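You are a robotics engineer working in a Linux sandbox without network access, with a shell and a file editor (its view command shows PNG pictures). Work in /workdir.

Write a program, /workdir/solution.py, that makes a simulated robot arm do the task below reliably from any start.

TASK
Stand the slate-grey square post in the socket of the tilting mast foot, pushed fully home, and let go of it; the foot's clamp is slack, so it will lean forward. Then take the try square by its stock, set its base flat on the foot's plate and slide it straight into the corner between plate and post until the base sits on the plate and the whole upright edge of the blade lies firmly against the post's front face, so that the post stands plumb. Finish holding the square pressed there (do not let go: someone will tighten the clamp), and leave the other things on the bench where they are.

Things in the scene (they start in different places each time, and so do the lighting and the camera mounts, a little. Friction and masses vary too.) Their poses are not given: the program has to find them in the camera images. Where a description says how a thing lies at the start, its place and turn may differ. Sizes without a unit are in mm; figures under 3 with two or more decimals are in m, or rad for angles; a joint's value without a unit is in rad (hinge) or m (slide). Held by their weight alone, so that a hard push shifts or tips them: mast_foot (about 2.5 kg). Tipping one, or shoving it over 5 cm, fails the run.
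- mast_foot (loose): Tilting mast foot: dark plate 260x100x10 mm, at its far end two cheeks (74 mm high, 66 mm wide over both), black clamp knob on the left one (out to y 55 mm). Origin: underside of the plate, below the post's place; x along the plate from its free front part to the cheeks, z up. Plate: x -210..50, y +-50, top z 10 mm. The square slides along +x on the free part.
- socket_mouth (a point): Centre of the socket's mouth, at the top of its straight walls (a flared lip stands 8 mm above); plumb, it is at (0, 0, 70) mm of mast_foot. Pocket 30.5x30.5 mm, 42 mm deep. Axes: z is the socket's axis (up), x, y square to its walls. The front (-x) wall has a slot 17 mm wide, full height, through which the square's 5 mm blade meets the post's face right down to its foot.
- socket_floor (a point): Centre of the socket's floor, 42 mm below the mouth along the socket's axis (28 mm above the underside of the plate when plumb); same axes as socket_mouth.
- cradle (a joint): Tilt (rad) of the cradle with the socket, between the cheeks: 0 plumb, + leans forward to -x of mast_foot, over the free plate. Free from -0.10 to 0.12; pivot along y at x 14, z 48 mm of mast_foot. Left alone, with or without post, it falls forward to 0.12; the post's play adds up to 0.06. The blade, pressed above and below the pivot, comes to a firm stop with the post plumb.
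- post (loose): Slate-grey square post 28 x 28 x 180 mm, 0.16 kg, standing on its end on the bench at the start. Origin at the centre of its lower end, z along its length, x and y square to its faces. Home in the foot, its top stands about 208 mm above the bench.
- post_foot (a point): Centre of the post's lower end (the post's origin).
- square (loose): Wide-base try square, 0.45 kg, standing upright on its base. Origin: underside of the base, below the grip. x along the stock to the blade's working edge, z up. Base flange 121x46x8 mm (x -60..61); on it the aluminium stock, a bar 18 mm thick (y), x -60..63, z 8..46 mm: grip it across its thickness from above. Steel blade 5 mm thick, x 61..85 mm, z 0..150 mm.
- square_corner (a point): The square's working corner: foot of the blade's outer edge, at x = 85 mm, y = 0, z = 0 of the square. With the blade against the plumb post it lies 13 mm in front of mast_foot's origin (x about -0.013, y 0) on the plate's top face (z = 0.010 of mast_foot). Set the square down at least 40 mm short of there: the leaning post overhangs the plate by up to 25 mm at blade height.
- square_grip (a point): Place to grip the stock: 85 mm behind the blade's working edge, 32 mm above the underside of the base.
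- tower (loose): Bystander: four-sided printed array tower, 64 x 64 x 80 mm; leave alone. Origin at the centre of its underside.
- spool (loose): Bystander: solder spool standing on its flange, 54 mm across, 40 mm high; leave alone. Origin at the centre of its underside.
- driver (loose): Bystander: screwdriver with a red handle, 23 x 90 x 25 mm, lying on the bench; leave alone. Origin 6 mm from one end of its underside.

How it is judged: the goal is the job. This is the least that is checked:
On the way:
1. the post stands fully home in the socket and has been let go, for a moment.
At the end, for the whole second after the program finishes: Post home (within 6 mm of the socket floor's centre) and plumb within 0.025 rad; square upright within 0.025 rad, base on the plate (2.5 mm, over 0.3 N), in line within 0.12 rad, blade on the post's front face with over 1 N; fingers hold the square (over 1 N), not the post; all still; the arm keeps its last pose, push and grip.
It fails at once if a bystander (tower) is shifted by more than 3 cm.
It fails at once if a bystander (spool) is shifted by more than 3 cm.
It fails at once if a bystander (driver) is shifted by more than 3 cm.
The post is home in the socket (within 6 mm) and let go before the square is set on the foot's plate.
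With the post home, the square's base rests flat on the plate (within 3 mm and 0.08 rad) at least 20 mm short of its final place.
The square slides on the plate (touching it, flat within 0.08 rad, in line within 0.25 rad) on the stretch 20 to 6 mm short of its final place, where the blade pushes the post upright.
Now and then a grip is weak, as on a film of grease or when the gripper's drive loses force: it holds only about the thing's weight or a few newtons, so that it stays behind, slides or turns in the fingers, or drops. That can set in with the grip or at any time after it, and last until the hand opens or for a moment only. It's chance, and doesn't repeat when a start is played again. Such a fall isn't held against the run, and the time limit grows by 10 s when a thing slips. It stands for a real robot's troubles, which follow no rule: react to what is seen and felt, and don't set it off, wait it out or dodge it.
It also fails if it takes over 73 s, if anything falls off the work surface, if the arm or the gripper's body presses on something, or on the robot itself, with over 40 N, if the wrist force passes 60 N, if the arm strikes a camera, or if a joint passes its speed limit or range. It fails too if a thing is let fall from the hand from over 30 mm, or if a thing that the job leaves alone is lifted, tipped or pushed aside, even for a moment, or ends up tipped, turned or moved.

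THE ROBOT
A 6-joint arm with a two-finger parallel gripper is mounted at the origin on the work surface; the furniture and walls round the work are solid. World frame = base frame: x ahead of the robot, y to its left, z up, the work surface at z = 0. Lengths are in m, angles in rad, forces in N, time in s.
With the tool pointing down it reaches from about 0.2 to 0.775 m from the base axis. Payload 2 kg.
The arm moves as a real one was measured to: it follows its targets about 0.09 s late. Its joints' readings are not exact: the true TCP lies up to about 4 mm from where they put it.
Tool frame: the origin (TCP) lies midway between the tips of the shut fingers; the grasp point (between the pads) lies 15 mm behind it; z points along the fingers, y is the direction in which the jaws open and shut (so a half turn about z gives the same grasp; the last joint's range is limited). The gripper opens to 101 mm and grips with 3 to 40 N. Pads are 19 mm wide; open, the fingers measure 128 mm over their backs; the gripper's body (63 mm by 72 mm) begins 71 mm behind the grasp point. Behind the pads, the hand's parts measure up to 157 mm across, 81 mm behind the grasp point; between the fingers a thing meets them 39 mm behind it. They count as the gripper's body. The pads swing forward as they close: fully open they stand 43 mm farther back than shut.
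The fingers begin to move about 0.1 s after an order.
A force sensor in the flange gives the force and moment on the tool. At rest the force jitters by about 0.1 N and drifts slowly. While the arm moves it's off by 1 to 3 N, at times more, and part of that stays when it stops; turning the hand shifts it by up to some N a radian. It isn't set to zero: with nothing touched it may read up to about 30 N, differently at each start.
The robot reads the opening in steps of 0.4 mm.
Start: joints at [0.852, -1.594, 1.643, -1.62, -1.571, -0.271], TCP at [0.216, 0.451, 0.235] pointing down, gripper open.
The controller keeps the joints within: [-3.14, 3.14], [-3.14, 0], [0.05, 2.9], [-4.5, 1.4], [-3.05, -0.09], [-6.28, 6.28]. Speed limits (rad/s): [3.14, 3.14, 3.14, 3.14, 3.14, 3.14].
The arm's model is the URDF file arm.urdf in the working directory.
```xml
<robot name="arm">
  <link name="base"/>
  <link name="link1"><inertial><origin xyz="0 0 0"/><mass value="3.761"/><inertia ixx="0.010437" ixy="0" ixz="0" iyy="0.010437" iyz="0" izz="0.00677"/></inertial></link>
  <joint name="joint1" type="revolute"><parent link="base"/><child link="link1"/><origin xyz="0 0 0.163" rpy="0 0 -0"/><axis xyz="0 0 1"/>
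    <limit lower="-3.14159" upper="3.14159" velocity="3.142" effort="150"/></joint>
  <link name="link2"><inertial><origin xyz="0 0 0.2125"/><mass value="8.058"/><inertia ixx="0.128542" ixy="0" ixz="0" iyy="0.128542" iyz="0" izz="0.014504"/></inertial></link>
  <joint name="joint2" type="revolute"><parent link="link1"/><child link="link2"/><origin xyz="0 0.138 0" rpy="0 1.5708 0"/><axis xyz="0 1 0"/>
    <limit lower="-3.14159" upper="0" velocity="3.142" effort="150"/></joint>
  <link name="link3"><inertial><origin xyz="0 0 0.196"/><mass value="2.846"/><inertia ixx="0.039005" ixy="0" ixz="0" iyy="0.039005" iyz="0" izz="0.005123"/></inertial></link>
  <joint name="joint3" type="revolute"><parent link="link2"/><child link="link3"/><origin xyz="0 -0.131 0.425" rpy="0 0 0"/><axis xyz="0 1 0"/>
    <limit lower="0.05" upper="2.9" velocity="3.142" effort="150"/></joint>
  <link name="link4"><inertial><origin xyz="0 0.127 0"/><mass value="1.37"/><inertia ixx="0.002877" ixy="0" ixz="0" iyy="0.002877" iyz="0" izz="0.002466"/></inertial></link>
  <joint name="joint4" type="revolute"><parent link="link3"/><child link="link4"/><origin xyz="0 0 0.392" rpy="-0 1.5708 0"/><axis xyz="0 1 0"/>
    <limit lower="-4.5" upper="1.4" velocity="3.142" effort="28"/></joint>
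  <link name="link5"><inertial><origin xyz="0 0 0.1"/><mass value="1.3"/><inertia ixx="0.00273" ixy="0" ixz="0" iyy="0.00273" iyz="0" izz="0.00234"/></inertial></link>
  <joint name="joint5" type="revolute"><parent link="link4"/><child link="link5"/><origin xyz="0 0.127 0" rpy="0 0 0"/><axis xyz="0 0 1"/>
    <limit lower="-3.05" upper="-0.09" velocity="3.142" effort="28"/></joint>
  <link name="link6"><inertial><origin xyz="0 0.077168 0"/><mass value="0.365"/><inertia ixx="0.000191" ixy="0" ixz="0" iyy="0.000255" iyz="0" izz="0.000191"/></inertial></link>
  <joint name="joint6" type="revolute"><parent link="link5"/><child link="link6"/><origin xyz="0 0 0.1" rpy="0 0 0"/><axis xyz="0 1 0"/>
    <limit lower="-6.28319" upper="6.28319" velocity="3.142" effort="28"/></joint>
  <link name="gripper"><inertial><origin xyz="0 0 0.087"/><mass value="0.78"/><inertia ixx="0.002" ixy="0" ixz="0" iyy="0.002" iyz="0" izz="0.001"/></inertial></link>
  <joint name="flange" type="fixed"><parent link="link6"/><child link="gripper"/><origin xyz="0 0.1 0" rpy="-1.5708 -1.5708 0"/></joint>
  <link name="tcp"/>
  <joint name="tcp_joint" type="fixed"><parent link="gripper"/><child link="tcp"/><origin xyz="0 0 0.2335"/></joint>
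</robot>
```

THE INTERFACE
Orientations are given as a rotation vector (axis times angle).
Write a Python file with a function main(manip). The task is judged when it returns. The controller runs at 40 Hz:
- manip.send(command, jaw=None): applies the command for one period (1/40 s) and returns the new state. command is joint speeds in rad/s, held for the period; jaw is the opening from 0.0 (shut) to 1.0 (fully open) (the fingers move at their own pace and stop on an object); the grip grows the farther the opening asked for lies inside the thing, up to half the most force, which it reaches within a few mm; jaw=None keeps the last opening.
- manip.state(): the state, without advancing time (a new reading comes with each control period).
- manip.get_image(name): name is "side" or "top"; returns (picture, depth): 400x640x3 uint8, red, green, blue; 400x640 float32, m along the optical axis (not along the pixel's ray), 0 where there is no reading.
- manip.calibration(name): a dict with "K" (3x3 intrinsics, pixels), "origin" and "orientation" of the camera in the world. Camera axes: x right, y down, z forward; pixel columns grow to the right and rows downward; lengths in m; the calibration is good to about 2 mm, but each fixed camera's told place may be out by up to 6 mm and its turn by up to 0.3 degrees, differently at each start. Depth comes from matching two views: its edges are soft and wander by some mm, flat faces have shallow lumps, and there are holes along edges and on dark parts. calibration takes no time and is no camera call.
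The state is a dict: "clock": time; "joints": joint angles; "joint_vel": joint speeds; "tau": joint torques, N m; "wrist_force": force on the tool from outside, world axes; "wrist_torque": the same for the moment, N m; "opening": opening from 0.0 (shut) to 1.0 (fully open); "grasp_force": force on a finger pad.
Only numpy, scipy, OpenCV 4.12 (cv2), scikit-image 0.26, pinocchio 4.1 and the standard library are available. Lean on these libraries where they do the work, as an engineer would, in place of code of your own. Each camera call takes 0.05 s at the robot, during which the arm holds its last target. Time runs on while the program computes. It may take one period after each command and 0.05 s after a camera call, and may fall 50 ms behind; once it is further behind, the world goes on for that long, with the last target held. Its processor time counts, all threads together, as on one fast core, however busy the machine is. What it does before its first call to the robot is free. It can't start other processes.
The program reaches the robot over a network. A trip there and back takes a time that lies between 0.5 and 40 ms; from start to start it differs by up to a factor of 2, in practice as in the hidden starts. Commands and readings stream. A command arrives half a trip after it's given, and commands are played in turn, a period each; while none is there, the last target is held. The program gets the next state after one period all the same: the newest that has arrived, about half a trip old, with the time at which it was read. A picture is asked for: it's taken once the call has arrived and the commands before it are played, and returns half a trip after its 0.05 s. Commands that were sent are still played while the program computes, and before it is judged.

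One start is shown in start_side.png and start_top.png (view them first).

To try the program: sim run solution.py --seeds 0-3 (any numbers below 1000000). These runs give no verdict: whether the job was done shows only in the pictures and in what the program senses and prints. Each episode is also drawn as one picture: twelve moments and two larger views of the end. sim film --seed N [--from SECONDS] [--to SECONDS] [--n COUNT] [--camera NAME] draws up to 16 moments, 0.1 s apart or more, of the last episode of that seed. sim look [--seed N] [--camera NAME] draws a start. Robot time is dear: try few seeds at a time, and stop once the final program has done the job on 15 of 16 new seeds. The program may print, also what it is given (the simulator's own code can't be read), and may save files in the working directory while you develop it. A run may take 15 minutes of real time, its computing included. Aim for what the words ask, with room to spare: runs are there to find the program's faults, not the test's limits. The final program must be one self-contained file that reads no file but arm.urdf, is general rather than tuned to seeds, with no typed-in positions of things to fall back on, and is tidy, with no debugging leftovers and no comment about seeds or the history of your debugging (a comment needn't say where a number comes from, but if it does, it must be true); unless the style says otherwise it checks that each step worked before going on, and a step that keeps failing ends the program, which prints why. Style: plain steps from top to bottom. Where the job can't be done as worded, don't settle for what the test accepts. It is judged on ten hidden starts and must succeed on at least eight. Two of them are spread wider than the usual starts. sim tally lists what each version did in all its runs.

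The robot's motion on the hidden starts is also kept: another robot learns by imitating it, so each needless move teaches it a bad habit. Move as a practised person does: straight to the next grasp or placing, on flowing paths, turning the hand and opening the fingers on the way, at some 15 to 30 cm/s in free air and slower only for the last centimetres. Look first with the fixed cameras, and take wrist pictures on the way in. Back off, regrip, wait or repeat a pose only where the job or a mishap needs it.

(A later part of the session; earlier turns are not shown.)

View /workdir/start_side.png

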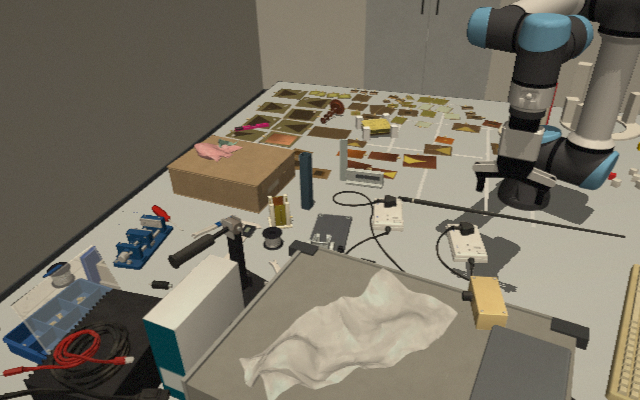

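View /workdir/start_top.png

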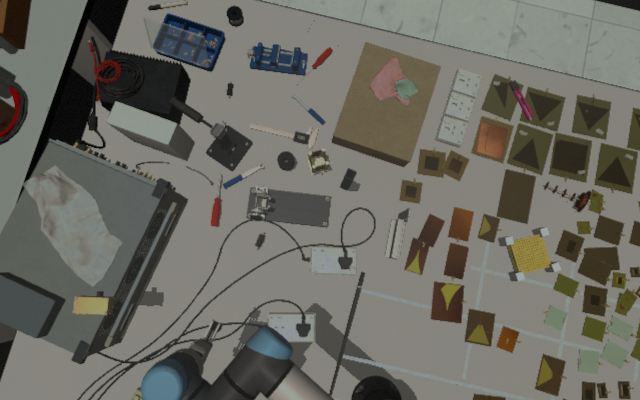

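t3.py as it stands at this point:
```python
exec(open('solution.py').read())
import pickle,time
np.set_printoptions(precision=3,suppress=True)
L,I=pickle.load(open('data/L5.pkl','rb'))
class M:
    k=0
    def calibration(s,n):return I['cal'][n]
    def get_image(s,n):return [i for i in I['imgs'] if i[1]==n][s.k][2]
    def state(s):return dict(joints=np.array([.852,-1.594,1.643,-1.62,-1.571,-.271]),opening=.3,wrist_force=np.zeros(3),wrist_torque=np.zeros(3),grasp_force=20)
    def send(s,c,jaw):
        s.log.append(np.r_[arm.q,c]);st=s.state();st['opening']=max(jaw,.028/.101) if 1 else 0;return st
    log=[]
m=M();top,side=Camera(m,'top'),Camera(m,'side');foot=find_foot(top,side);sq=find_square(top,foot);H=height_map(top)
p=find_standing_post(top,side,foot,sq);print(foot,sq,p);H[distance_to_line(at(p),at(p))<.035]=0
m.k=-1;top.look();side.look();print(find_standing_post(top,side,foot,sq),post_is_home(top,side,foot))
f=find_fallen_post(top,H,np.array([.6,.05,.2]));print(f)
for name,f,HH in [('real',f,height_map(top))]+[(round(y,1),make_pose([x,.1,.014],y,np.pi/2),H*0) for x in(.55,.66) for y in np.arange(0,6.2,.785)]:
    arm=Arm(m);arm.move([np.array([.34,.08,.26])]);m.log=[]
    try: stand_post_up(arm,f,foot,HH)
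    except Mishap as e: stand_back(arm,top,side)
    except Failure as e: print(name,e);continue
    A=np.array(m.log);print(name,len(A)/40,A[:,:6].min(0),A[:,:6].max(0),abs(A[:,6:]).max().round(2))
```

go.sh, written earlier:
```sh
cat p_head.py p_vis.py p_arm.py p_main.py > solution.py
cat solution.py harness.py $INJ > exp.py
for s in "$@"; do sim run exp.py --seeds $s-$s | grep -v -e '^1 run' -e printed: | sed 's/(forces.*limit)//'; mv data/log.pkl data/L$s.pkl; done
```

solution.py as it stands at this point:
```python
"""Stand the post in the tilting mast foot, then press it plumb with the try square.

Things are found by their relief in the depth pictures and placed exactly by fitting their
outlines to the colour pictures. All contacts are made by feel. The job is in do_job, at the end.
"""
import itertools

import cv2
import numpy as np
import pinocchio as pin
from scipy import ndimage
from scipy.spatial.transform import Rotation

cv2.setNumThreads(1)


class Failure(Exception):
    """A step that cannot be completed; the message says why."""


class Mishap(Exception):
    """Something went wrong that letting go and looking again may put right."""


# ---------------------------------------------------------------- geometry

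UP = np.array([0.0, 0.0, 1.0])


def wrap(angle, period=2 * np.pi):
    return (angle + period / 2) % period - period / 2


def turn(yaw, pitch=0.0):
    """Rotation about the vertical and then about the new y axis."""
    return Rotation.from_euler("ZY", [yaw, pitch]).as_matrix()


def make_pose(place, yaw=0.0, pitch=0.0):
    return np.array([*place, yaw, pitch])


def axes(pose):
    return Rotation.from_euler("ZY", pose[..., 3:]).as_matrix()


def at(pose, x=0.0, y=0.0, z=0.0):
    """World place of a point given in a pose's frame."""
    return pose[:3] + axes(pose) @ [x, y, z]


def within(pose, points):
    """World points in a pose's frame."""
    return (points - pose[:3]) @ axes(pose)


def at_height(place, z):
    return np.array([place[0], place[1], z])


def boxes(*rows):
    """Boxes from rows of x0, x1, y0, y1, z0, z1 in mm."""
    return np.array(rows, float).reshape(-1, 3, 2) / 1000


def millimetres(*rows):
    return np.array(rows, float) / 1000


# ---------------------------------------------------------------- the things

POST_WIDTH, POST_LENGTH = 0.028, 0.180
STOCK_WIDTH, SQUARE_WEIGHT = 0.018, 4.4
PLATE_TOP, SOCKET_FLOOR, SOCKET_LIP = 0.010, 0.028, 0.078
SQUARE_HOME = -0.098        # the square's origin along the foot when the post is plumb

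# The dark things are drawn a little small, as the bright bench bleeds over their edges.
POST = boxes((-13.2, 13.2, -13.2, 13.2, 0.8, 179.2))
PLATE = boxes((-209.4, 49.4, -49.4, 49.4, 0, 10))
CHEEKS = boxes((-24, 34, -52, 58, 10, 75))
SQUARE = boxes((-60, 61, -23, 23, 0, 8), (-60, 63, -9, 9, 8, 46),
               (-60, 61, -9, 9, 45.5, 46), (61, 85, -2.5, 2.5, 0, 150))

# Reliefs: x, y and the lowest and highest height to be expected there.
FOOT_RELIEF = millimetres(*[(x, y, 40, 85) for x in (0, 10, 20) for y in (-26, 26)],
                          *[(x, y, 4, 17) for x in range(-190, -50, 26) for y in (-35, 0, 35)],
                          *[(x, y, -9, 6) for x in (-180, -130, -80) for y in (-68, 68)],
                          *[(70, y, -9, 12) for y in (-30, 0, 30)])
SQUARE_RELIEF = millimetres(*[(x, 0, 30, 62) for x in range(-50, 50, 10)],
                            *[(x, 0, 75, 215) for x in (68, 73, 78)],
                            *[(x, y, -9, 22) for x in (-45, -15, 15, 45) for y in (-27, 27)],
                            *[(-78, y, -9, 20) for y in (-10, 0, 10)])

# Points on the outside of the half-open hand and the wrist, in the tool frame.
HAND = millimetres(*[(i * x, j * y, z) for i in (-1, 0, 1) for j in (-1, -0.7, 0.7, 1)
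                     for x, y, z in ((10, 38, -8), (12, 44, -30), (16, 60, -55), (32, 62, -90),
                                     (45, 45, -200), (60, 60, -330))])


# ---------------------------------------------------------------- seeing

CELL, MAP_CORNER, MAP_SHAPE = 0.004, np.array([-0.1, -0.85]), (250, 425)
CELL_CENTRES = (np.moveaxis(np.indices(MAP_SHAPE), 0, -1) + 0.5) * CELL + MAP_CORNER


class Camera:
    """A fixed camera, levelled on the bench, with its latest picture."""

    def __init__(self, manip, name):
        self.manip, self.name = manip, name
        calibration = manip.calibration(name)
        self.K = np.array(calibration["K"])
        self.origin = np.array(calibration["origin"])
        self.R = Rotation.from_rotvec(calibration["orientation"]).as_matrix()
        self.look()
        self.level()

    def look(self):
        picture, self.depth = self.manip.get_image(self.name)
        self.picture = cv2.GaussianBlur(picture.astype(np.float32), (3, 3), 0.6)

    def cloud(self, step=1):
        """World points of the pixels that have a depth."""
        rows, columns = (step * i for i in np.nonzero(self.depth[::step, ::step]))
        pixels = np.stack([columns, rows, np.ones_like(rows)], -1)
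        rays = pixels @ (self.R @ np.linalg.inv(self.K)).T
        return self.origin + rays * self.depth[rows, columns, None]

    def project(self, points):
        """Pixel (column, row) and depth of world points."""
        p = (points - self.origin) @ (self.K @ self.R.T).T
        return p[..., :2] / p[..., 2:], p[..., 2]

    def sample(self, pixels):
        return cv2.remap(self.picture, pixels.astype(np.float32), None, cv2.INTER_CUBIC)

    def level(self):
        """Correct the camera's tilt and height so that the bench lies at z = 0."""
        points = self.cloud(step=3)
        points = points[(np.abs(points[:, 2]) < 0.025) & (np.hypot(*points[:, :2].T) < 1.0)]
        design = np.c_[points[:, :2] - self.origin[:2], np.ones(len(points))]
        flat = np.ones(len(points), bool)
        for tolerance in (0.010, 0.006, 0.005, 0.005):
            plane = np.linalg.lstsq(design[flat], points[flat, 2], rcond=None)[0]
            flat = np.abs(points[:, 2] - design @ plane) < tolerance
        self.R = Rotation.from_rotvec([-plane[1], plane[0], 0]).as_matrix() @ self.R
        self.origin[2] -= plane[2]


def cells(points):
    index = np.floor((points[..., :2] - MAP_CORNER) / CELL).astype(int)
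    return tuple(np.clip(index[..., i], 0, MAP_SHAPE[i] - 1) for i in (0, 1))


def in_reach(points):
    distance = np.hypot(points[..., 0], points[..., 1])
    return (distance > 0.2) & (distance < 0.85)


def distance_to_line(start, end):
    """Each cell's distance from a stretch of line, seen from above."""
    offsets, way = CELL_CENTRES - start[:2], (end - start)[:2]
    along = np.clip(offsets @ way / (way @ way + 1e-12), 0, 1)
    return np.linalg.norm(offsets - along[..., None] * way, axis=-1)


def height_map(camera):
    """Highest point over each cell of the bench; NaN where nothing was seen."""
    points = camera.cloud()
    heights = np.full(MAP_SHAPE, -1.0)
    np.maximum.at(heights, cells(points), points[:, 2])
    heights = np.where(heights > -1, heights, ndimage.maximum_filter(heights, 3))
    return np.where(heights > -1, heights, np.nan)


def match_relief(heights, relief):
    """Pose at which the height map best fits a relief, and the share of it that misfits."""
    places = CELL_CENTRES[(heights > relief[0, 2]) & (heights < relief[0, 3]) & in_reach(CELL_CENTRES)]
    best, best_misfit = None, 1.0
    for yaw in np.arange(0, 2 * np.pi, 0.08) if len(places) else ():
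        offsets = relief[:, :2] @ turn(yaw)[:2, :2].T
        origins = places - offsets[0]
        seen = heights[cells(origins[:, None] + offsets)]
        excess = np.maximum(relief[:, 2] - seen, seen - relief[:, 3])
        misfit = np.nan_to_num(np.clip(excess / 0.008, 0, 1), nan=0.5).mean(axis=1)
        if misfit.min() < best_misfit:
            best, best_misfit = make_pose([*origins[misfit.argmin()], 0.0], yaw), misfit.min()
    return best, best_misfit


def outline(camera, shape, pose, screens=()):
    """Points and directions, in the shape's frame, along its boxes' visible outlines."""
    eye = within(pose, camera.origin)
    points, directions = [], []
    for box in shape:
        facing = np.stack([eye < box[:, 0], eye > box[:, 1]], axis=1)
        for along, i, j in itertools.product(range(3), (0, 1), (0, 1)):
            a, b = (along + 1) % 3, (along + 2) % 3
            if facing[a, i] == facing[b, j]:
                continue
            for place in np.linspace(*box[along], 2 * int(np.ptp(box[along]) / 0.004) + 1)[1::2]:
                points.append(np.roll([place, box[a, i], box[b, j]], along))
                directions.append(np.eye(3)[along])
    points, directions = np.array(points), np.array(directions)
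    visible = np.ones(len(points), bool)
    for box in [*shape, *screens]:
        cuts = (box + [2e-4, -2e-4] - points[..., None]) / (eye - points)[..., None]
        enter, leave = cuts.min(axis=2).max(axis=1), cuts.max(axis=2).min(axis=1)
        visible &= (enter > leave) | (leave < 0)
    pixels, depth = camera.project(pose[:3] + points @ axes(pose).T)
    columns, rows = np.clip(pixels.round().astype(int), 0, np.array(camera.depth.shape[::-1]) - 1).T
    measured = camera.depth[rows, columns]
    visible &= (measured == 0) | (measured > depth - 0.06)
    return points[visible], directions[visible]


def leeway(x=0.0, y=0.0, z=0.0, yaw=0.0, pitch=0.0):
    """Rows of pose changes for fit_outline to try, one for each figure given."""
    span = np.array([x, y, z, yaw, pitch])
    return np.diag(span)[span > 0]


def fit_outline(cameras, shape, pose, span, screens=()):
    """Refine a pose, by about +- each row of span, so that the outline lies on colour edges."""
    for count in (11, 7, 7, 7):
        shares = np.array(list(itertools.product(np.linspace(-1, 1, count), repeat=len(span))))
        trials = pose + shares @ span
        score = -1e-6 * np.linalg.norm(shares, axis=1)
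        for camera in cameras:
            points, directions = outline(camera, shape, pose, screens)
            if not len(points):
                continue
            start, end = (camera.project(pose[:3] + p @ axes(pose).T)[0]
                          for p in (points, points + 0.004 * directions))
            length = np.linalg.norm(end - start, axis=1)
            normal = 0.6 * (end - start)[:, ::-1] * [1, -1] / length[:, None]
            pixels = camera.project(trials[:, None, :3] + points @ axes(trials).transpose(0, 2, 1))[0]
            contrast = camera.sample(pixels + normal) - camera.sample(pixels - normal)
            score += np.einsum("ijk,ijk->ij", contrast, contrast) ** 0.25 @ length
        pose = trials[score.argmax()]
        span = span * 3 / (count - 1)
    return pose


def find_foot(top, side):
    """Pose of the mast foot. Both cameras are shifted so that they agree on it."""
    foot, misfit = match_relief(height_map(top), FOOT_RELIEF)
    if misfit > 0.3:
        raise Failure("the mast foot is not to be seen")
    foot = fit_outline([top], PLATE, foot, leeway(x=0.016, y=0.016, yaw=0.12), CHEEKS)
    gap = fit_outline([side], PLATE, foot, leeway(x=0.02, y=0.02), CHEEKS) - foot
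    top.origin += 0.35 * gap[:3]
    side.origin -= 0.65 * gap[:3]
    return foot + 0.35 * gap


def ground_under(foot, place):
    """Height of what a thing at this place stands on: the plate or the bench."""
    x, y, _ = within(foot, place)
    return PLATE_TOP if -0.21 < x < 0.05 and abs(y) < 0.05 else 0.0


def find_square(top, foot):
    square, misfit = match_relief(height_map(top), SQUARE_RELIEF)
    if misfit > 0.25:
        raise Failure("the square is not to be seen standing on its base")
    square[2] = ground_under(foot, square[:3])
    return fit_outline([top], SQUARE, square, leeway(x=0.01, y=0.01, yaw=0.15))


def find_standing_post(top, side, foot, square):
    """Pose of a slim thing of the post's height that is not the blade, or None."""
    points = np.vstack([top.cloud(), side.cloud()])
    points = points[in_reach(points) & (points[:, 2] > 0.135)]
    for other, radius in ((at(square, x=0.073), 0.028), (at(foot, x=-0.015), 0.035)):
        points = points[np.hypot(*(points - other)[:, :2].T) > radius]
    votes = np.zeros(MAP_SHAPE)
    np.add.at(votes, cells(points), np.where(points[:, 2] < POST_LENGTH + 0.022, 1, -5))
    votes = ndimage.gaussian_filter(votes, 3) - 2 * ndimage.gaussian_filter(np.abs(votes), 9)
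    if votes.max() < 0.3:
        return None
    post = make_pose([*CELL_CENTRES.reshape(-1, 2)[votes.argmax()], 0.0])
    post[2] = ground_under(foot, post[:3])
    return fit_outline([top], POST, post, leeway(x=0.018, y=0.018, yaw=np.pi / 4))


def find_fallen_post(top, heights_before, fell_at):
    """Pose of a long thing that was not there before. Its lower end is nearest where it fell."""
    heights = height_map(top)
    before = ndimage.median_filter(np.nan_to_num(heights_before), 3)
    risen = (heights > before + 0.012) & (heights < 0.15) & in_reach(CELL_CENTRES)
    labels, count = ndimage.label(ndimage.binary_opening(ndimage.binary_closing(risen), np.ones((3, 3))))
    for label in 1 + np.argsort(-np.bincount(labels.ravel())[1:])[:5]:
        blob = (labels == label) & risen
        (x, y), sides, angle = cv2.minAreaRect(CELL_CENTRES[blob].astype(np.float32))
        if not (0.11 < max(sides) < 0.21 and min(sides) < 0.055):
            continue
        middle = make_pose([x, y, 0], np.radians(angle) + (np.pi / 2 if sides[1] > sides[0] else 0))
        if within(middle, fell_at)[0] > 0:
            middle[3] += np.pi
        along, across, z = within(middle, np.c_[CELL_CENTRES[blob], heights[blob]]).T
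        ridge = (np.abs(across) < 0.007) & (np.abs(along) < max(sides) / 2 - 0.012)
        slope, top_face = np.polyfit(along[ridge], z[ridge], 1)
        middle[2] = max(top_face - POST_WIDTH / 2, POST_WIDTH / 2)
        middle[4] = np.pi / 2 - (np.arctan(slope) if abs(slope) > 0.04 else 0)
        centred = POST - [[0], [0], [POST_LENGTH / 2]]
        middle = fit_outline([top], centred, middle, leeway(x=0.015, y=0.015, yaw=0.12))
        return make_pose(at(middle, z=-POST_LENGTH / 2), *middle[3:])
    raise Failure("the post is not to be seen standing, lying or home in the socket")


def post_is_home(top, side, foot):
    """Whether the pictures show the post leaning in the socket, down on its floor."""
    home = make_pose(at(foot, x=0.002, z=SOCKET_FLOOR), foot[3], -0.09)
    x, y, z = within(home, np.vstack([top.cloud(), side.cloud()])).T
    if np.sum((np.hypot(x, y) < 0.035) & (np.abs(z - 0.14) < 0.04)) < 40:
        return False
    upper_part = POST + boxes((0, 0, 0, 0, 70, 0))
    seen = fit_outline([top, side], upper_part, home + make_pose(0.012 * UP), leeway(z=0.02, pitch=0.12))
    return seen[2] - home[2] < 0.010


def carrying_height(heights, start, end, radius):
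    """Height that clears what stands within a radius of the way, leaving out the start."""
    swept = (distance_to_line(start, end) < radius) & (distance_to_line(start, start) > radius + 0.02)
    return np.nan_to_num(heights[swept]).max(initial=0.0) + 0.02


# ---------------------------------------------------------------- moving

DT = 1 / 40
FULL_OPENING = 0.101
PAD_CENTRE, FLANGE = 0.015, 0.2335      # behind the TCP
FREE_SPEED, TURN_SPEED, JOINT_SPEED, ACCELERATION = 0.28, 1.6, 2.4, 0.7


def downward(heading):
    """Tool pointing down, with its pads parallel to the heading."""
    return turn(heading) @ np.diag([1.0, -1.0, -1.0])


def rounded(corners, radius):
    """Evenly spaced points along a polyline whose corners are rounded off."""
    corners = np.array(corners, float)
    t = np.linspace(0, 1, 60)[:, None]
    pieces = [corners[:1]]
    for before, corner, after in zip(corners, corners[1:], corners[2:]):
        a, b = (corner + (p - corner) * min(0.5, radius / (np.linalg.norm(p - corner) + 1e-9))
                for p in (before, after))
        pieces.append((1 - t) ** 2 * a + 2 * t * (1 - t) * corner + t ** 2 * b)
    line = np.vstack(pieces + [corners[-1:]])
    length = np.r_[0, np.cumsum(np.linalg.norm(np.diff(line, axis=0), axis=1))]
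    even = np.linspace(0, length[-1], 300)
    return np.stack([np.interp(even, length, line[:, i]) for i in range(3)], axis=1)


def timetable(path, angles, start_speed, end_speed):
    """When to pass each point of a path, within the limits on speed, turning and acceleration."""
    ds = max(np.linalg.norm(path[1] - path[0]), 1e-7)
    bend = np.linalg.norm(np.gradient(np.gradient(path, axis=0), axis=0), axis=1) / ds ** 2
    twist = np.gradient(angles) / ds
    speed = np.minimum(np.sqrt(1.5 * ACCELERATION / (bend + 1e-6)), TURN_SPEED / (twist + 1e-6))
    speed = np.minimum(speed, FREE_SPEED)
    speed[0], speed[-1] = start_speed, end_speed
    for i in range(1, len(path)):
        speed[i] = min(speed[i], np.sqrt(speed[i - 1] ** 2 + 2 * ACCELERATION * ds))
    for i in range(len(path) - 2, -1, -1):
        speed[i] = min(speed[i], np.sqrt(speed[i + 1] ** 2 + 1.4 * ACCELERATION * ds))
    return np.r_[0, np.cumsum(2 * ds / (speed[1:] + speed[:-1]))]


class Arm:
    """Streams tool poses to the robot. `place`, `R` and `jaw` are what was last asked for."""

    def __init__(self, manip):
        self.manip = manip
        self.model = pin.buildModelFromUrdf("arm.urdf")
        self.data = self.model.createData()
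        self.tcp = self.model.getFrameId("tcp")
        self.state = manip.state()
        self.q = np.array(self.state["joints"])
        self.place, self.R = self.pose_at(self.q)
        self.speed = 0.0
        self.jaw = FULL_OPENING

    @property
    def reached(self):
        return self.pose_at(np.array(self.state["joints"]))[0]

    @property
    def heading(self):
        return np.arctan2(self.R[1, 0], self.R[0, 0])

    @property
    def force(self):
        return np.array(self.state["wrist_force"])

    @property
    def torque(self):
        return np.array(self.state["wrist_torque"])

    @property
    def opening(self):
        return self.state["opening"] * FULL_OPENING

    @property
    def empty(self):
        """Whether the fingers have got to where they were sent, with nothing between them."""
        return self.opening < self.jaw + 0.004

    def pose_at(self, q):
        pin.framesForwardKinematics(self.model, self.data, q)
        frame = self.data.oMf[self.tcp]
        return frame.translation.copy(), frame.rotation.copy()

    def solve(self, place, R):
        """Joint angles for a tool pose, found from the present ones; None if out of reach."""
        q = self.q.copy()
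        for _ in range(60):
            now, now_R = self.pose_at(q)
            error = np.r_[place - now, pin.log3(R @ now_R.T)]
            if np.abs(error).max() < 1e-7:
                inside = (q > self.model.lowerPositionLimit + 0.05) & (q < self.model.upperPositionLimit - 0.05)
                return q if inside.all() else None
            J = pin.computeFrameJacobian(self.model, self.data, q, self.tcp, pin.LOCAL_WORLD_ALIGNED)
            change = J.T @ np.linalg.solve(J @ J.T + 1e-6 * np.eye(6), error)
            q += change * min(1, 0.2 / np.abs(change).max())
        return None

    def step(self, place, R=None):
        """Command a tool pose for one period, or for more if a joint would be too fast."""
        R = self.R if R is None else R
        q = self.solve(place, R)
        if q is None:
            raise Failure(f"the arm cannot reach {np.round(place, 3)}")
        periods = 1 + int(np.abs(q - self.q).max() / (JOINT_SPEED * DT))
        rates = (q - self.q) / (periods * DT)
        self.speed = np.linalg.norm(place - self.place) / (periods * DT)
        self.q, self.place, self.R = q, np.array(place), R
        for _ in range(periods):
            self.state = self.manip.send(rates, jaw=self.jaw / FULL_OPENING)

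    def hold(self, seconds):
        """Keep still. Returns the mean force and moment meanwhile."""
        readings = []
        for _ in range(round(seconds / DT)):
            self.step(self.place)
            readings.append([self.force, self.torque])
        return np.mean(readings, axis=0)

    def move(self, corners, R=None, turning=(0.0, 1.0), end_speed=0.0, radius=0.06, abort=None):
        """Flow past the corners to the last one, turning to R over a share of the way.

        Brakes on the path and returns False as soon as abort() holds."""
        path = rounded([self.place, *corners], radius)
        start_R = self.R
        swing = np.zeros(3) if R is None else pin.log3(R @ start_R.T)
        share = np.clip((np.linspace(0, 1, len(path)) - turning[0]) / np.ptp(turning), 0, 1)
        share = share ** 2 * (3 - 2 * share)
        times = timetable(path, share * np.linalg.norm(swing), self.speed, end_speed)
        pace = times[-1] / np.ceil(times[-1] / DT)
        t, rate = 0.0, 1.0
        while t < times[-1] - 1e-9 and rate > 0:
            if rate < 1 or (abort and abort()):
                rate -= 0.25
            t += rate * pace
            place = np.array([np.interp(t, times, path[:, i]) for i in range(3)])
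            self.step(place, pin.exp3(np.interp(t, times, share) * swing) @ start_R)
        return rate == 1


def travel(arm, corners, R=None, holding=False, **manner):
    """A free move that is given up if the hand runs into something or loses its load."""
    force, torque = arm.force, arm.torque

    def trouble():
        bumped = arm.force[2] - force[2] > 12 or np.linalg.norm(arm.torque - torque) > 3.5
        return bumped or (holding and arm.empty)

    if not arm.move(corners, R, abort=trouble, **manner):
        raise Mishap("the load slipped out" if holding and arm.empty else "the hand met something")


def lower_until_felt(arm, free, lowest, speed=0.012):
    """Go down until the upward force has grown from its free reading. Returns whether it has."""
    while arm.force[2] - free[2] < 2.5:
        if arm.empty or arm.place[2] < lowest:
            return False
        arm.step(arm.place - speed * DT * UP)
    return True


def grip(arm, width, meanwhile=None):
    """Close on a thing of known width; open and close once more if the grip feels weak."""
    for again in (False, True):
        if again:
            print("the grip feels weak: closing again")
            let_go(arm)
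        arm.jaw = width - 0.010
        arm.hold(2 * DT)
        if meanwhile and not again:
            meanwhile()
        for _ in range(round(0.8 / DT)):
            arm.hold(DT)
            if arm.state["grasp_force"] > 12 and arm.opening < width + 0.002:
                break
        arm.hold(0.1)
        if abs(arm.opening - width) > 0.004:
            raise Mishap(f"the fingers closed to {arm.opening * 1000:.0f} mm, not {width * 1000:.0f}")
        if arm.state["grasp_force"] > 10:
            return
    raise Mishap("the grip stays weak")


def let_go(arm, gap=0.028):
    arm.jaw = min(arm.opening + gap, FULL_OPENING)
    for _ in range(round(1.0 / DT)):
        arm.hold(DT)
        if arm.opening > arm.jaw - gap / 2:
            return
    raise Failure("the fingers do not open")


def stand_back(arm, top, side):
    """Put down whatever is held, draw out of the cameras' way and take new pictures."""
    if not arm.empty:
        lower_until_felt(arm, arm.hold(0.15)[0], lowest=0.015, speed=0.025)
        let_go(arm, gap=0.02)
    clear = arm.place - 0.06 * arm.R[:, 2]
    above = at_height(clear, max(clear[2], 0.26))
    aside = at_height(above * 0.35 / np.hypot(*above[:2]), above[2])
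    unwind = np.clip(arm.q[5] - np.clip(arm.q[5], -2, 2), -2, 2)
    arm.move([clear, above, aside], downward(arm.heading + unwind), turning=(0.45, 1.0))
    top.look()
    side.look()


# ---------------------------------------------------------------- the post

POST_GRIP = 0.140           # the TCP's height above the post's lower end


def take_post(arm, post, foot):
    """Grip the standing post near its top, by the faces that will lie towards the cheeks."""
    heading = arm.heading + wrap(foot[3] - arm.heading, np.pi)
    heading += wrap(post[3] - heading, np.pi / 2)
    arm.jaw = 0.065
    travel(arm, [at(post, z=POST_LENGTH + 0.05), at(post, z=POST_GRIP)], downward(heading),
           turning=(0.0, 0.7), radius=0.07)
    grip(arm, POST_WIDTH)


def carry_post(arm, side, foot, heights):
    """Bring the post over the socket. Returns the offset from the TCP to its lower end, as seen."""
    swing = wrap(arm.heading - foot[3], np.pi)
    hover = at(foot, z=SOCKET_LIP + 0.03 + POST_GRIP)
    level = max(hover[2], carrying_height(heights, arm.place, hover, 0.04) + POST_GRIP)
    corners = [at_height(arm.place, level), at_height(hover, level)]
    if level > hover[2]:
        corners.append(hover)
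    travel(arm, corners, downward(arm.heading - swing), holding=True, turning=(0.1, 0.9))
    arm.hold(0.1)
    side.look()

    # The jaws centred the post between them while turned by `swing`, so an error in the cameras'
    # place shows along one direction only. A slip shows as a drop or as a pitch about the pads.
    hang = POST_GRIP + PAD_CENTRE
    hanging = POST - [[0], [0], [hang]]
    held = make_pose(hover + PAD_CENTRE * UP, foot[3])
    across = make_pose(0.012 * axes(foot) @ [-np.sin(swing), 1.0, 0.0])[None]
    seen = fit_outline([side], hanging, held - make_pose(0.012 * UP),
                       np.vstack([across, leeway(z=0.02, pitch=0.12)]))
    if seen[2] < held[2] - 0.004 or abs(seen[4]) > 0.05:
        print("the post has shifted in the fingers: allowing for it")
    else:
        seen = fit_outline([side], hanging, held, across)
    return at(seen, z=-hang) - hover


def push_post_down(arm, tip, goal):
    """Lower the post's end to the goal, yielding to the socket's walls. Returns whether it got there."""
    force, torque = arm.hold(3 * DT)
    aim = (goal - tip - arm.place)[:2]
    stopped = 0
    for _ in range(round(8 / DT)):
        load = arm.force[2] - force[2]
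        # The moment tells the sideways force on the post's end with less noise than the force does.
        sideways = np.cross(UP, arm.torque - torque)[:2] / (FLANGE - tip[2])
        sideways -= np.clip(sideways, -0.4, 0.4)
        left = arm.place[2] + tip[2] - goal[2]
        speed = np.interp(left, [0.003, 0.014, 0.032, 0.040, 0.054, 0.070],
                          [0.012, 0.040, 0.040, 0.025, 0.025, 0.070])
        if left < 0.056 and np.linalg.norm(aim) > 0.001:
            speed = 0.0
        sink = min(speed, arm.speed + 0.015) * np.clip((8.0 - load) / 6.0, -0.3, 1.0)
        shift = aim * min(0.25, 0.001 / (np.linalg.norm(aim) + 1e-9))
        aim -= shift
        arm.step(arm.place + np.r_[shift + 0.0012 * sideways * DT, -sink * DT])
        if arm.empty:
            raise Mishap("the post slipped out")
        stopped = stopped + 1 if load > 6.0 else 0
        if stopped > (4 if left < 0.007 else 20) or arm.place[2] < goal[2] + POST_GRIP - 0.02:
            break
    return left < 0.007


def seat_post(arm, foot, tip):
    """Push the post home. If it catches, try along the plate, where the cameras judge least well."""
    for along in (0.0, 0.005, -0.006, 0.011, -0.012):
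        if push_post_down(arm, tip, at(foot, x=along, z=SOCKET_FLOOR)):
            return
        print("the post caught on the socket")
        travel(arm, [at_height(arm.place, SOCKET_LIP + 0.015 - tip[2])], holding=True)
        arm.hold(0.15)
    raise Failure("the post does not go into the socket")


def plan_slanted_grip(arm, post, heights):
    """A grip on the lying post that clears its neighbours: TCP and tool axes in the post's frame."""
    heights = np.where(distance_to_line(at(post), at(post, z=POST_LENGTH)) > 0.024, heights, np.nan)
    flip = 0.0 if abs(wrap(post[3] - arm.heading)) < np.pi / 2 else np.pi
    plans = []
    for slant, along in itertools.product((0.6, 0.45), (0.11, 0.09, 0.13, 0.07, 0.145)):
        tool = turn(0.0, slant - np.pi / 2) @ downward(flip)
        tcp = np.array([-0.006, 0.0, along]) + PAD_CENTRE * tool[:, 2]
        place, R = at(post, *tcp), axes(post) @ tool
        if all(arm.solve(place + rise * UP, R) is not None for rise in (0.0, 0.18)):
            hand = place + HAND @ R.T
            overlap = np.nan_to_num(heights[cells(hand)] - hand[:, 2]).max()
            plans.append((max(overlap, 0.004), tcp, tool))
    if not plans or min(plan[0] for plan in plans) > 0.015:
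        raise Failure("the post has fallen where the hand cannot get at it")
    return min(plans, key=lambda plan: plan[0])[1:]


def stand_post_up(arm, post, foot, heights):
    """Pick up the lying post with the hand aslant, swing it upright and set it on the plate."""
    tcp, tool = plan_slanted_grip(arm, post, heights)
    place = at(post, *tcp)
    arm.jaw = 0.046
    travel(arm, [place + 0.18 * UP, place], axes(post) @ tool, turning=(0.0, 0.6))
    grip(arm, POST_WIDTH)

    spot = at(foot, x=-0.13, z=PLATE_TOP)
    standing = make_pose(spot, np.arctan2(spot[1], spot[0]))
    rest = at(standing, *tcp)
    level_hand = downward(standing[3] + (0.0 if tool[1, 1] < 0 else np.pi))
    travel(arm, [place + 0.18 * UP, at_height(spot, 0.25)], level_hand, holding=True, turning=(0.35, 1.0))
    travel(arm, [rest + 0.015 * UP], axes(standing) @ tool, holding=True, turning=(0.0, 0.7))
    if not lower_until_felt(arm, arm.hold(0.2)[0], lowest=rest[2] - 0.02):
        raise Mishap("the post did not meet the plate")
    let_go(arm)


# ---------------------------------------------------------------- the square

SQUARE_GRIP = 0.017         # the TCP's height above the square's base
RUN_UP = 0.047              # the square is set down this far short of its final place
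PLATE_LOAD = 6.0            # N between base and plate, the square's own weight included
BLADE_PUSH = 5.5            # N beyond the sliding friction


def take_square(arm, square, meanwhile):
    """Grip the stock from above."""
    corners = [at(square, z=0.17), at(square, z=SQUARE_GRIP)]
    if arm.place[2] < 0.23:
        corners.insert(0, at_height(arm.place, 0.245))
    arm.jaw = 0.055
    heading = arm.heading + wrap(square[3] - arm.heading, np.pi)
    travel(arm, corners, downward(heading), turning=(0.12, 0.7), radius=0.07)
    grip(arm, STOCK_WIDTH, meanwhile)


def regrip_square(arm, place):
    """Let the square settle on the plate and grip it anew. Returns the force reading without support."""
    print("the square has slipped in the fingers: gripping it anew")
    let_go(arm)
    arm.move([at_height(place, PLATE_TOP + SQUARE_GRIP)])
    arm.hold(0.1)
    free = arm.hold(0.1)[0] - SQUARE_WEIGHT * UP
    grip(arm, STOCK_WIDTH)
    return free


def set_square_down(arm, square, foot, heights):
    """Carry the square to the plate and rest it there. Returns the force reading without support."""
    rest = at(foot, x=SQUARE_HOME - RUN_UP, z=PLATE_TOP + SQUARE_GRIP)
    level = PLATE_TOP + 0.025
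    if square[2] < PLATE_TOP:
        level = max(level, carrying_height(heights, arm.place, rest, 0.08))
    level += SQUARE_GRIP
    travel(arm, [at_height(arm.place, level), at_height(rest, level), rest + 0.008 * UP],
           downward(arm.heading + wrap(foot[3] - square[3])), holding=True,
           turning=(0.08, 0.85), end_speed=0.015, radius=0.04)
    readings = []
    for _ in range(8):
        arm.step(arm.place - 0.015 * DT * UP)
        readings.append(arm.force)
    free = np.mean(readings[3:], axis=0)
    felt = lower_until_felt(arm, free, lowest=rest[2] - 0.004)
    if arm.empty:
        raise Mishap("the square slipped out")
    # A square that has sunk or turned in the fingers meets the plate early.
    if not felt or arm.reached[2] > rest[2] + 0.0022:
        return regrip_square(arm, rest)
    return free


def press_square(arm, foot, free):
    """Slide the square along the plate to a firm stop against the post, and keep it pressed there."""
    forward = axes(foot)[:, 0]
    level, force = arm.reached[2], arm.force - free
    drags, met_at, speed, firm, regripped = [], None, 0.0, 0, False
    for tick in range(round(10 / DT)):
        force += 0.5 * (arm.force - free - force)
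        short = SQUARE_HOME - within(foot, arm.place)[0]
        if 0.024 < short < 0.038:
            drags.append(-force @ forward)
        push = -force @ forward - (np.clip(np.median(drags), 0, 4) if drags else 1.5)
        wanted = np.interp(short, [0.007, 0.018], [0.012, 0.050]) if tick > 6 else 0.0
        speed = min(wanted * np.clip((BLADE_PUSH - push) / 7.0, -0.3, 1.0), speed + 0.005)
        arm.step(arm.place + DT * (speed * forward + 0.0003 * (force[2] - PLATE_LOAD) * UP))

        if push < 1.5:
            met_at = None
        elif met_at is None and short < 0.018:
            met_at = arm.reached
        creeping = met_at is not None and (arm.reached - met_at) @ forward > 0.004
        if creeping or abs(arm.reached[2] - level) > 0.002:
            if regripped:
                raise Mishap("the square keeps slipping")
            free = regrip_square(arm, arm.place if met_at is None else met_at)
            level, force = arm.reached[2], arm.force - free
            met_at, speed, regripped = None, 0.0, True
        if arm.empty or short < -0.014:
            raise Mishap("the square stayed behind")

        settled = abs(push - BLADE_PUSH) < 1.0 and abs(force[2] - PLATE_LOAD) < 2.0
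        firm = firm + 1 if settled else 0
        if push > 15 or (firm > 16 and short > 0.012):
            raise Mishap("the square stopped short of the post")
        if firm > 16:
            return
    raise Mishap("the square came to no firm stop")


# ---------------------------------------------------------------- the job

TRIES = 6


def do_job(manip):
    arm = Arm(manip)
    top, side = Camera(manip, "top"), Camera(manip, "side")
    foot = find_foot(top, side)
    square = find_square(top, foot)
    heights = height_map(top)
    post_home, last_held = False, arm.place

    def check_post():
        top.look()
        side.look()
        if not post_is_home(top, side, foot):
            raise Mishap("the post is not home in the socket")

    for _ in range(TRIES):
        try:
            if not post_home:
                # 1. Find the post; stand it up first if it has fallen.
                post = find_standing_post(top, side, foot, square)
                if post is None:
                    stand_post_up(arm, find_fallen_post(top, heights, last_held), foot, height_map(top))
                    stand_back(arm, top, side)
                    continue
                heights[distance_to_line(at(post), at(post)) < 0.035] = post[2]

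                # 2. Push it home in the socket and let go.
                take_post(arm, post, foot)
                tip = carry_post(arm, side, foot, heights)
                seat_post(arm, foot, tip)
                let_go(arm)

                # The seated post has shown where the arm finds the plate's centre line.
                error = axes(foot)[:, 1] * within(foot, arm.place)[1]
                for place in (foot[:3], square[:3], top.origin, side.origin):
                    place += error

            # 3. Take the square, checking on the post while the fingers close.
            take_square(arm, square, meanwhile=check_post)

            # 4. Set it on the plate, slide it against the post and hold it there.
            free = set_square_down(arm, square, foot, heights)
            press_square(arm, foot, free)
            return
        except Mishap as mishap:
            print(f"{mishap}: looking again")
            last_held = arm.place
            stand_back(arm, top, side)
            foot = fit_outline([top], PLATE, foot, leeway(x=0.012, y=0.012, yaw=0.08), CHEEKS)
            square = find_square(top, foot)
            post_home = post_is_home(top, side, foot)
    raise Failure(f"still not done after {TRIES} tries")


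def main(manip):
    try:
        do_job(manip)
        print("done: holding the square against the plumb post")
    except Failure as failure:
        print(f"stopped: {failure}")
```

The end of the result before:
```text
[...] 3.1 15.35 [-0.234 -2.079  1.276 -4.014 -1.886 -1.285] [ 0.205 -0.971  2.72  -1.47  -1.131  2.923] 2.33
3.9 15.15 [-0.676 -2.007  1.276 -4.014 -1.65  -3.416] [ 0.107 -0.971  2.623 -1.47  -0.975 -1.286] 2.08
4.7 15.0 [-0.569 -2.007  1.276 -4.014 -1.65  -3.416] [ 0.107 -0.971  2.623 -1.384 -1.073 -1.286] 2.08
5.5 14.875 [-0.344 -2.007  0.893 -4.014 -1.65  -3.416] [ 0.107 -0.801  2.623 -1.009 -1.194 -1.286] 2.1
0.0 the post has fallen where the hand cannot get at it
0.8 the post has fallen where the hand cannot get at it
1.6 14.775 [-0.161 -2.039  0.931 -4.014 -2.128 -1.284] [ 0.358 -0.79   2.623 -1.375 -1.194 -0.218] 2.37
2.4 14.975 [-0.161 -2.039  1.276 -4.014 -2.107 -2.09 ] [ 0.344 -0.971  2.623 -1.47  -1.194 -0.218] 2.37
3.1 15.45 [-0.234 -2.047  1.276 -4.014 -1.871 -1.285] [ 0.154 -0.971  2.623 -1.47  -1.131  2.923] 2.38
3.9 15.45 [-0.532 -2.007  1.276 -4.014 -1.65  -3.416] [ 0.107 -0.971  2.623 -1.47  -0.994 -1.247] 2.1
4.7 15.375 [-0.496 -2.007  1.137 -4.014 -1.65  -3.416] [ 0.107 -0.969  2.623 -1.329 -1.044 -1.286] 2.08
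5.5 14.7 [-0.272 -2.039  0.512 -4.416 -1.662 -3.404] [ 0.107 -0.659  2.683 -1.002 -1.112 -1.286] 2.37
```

```bash
cd /workdir; python - <<'E'
s=open('solution.py').read()
a=s.index("    points = np.vstack([top.cloud(), side.cloud()])\n    points = points[in_reach(points) & (points[:, 2] > 0.135)]");b=s.index("    if votes.max() < 0.3")
s=s[:a]+'''    points = np.vstack([top.cloud(), side.cloud()])
    votes, taller = np.zeros(MAP_SHAPE), np.zeros(MAP_SHAPE)
    np.add.at(votes, cells(points[points[:, 2] > 0.135]), 1)
    np.add.at(taller, cells(points[points[:, 2] > POST_LENGTH + 0.035]), 1)
    for place, radius in ((at(square, x=0.073), 0.028), (at(foot, x=-0.015), 0.035)):
        votes[distance_to_line(place, place) < radius] = 0
    votes = ndimage.gaussian_filter(votes, 3) - 2 * ndimage.gaussian_filter(votes, 9)
    votes[(ndimage.uniform_filter(taller, 45) > 0.01) | ~in_reach(CELL_CENTRES)] = 0
'''+s[b:]
s=s.replace("standing = make_pose(spot, np.arctan2(spot[1], spot[0]))","standing = make_pose(spot, np.arctan2(spot[1], spot[0]) - 0.6)      # keeps the wrist from folding up")
open('solution.py','w').write(s)
E
python t3.py | head -8
cat > t4.py <<'E'
src=open('solution.py').read().replace("    if votes.max() < 0.3","    print('votes %.2f'%votes.max(),end=' ')\n    if votes.max() < 0.3").replace("    if misfit >","    print('mis %.2f'%misfit,end=' ')\n    if misfit >")
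exec(src)
import pickle
np.set_printoptions(precision=3,suppress=True)
class M:
    def __init__(s,d): s.d=d
    def calibration(s,n): return s.d[n+'_cal']
    def get_image(s,n): return s.d[n][1]
for i in range(12):
    m=M(pickle.load(open(f'data/s{i}.pkl','rb')));top,side=Camera(m,'top'),Camera(m,'side');foot=find_foot(top,side);sq=find_square(top,foot)
    print(foot,sq,find_standing_post(top,side,foot,sq),post_is_home(top,side,foot))
E
python t4.py; echo "DROP=30" | cat inj_drop.py - > i.py; INJ=i.py bash go.sh 5
```

```text
[0.617 0.324 0.    1.336 0.   ] [ 0.479 -0.049  0.     5.786  0.   ] [ 0.602  0.006  0.    -0.668  0.   ]
None False
[0.666 0.084 0.014 1.207 1.571]
real 16.75 [-0.161 -1.974  0.409 -4.06  -2.254 -1.284] [ 0.502 -0.604  2.378 -1.082 -1.571  0.51 ] 2.38
0.0 13.525 [-0.162 -1.974  0.434 -3.771 -2.15  -1.285] [ 0.45  -0.617  2.365 -0.759 -1.552  0.506] 2.39
0.8 14.3 [-0.162 -1.974  0.599 -3.771 -2.15  -1.284] [ 0.45  -0.662  2.365 -0.917 -1.571  0.506] 2.39
1.6 14.525 [-0.161 -1.974  1.249 -3.771 -2.15  -1.284] [ 0.45  -0.948  2.365 -1.438 -1.571  0.506] 2.39
2.4 15.025 [-0.161 -1.974  1.276 -3.771 -2.15  -1.994] [ 0.45  -0.948  2.365 -1.47  -1.571  0.506] 2.39
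mis 0.00 mis 0.00 votes 2.50 [0.618 0.293 0.    1.224 0.   ] [ 0.537 -0.054  0.     6.059  0.   ] [-0.098 -0.656  0.     0.     0.   ] False
mis 0.00 mis 0.00 votes 1.17 [0.625 0.329 0.    1.375 0.   ] [ 0.518 -0.07   0.     2.532  0.   ] [ 0.668 -0.035  0.    -0.334  0.   ] False
mis 0.00 mis 0.00 votes 1.26 [0.602 0.296 0.    1.259 0.   ] [ 0.518 -0.062  0.     5.819  0.   ] [ 0.687 -0.056  0.    -0.216  0.   ] False
mis 0.00 mis 0.00 votes 2.57 [0.613 0.307 0.    1.306 0.   ] [ 0.486 -0.052  0.     6.12   0.   ] [-0.098 -0.64   0.     0.     0.   ] False
mis 0.00 mis 0.00 votes 1.08 [0.611 0.329 0.    1.491 0.   ] [ 0.561 -0.064  0.     3.532  0.   ] [ 0.67  -0.01   0.     0.726  0.   ] False
mis 0.00 mis 0.00 votes 1.14 [0.617 0.324 0.    1.337 0.   ] [ 0.48  -0.05   0.     5.786  0.   ] [-0.094 -0.844  0.     0.     0.   ] False
mis 0.00 mis 0.00 votes 2.95 [0.619 0.32  0.    1.385 0.   ] [ 0.532 -0.051  0.     5.842  0.   ] [-0.098 -0.648  0.     0.     0.   ] False
mis 0.00 mis 0.00 votes 1.37 [0.612 0.313 0.    1.328 0.   ] [ 0.519 -0.084  0.     2.938  0.   ] [0.644 0.067 0.    0.825 0.   ] False
mis 0.00 mis 0.00 votes 1.07 [0.621 0.296 0.    1.381 0.   ] [ 0.454 -0.062  0.     5.523  0.   ] [ 0.639 -0.009  0.     0.02   0.   ] False
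mis 0.00 mis 0.00 votes 1.25 [0.629 0.298 0.    1.55  0.   ] [ 0.503 -0.061  0.     5.585  0.   ] [ 0.629 -0.027  0.    -0.55   0.   ] False
mis 0.00 mis 0.00 votes 1.15 [0.628 0.29  0.    1.281 0.   ] [ 0.501 -0.079  0.     3.215  0.   ] [0.65  0.007 0.    0.55  0.   ] False
mis 0.00 mis 0.00 votes 1.55 [0.625 0.281 0.    1.336 0.   ] [ 0.493 -0.065  0.     5.614  0.   ] [ 0.682 -0.033  0.    -0.628  0.   ] False
seed 5: ran (20.11 s, 0.55 s of it while the program computed)
  peaks : {'wrist_N': 10.1, 'joint_speed': 0.65}
    6.2   tip [   0.9    2.1 -140. ]
    8.9   seated [ -0.7  -1.7 167.3]
    12.1   home [ 0.001 -0.156]
    15.1   felt True 27.8
    18.0 done: holding the square against the plumb post
    18.8   home [ 0.013 -0.072]
    18.8   END x -98.9 F [-7.5  0.4  6.1] grip 20 pitch 0.018
seed 5 drawn, picture: /workdir/pics/film_25_5.png
```

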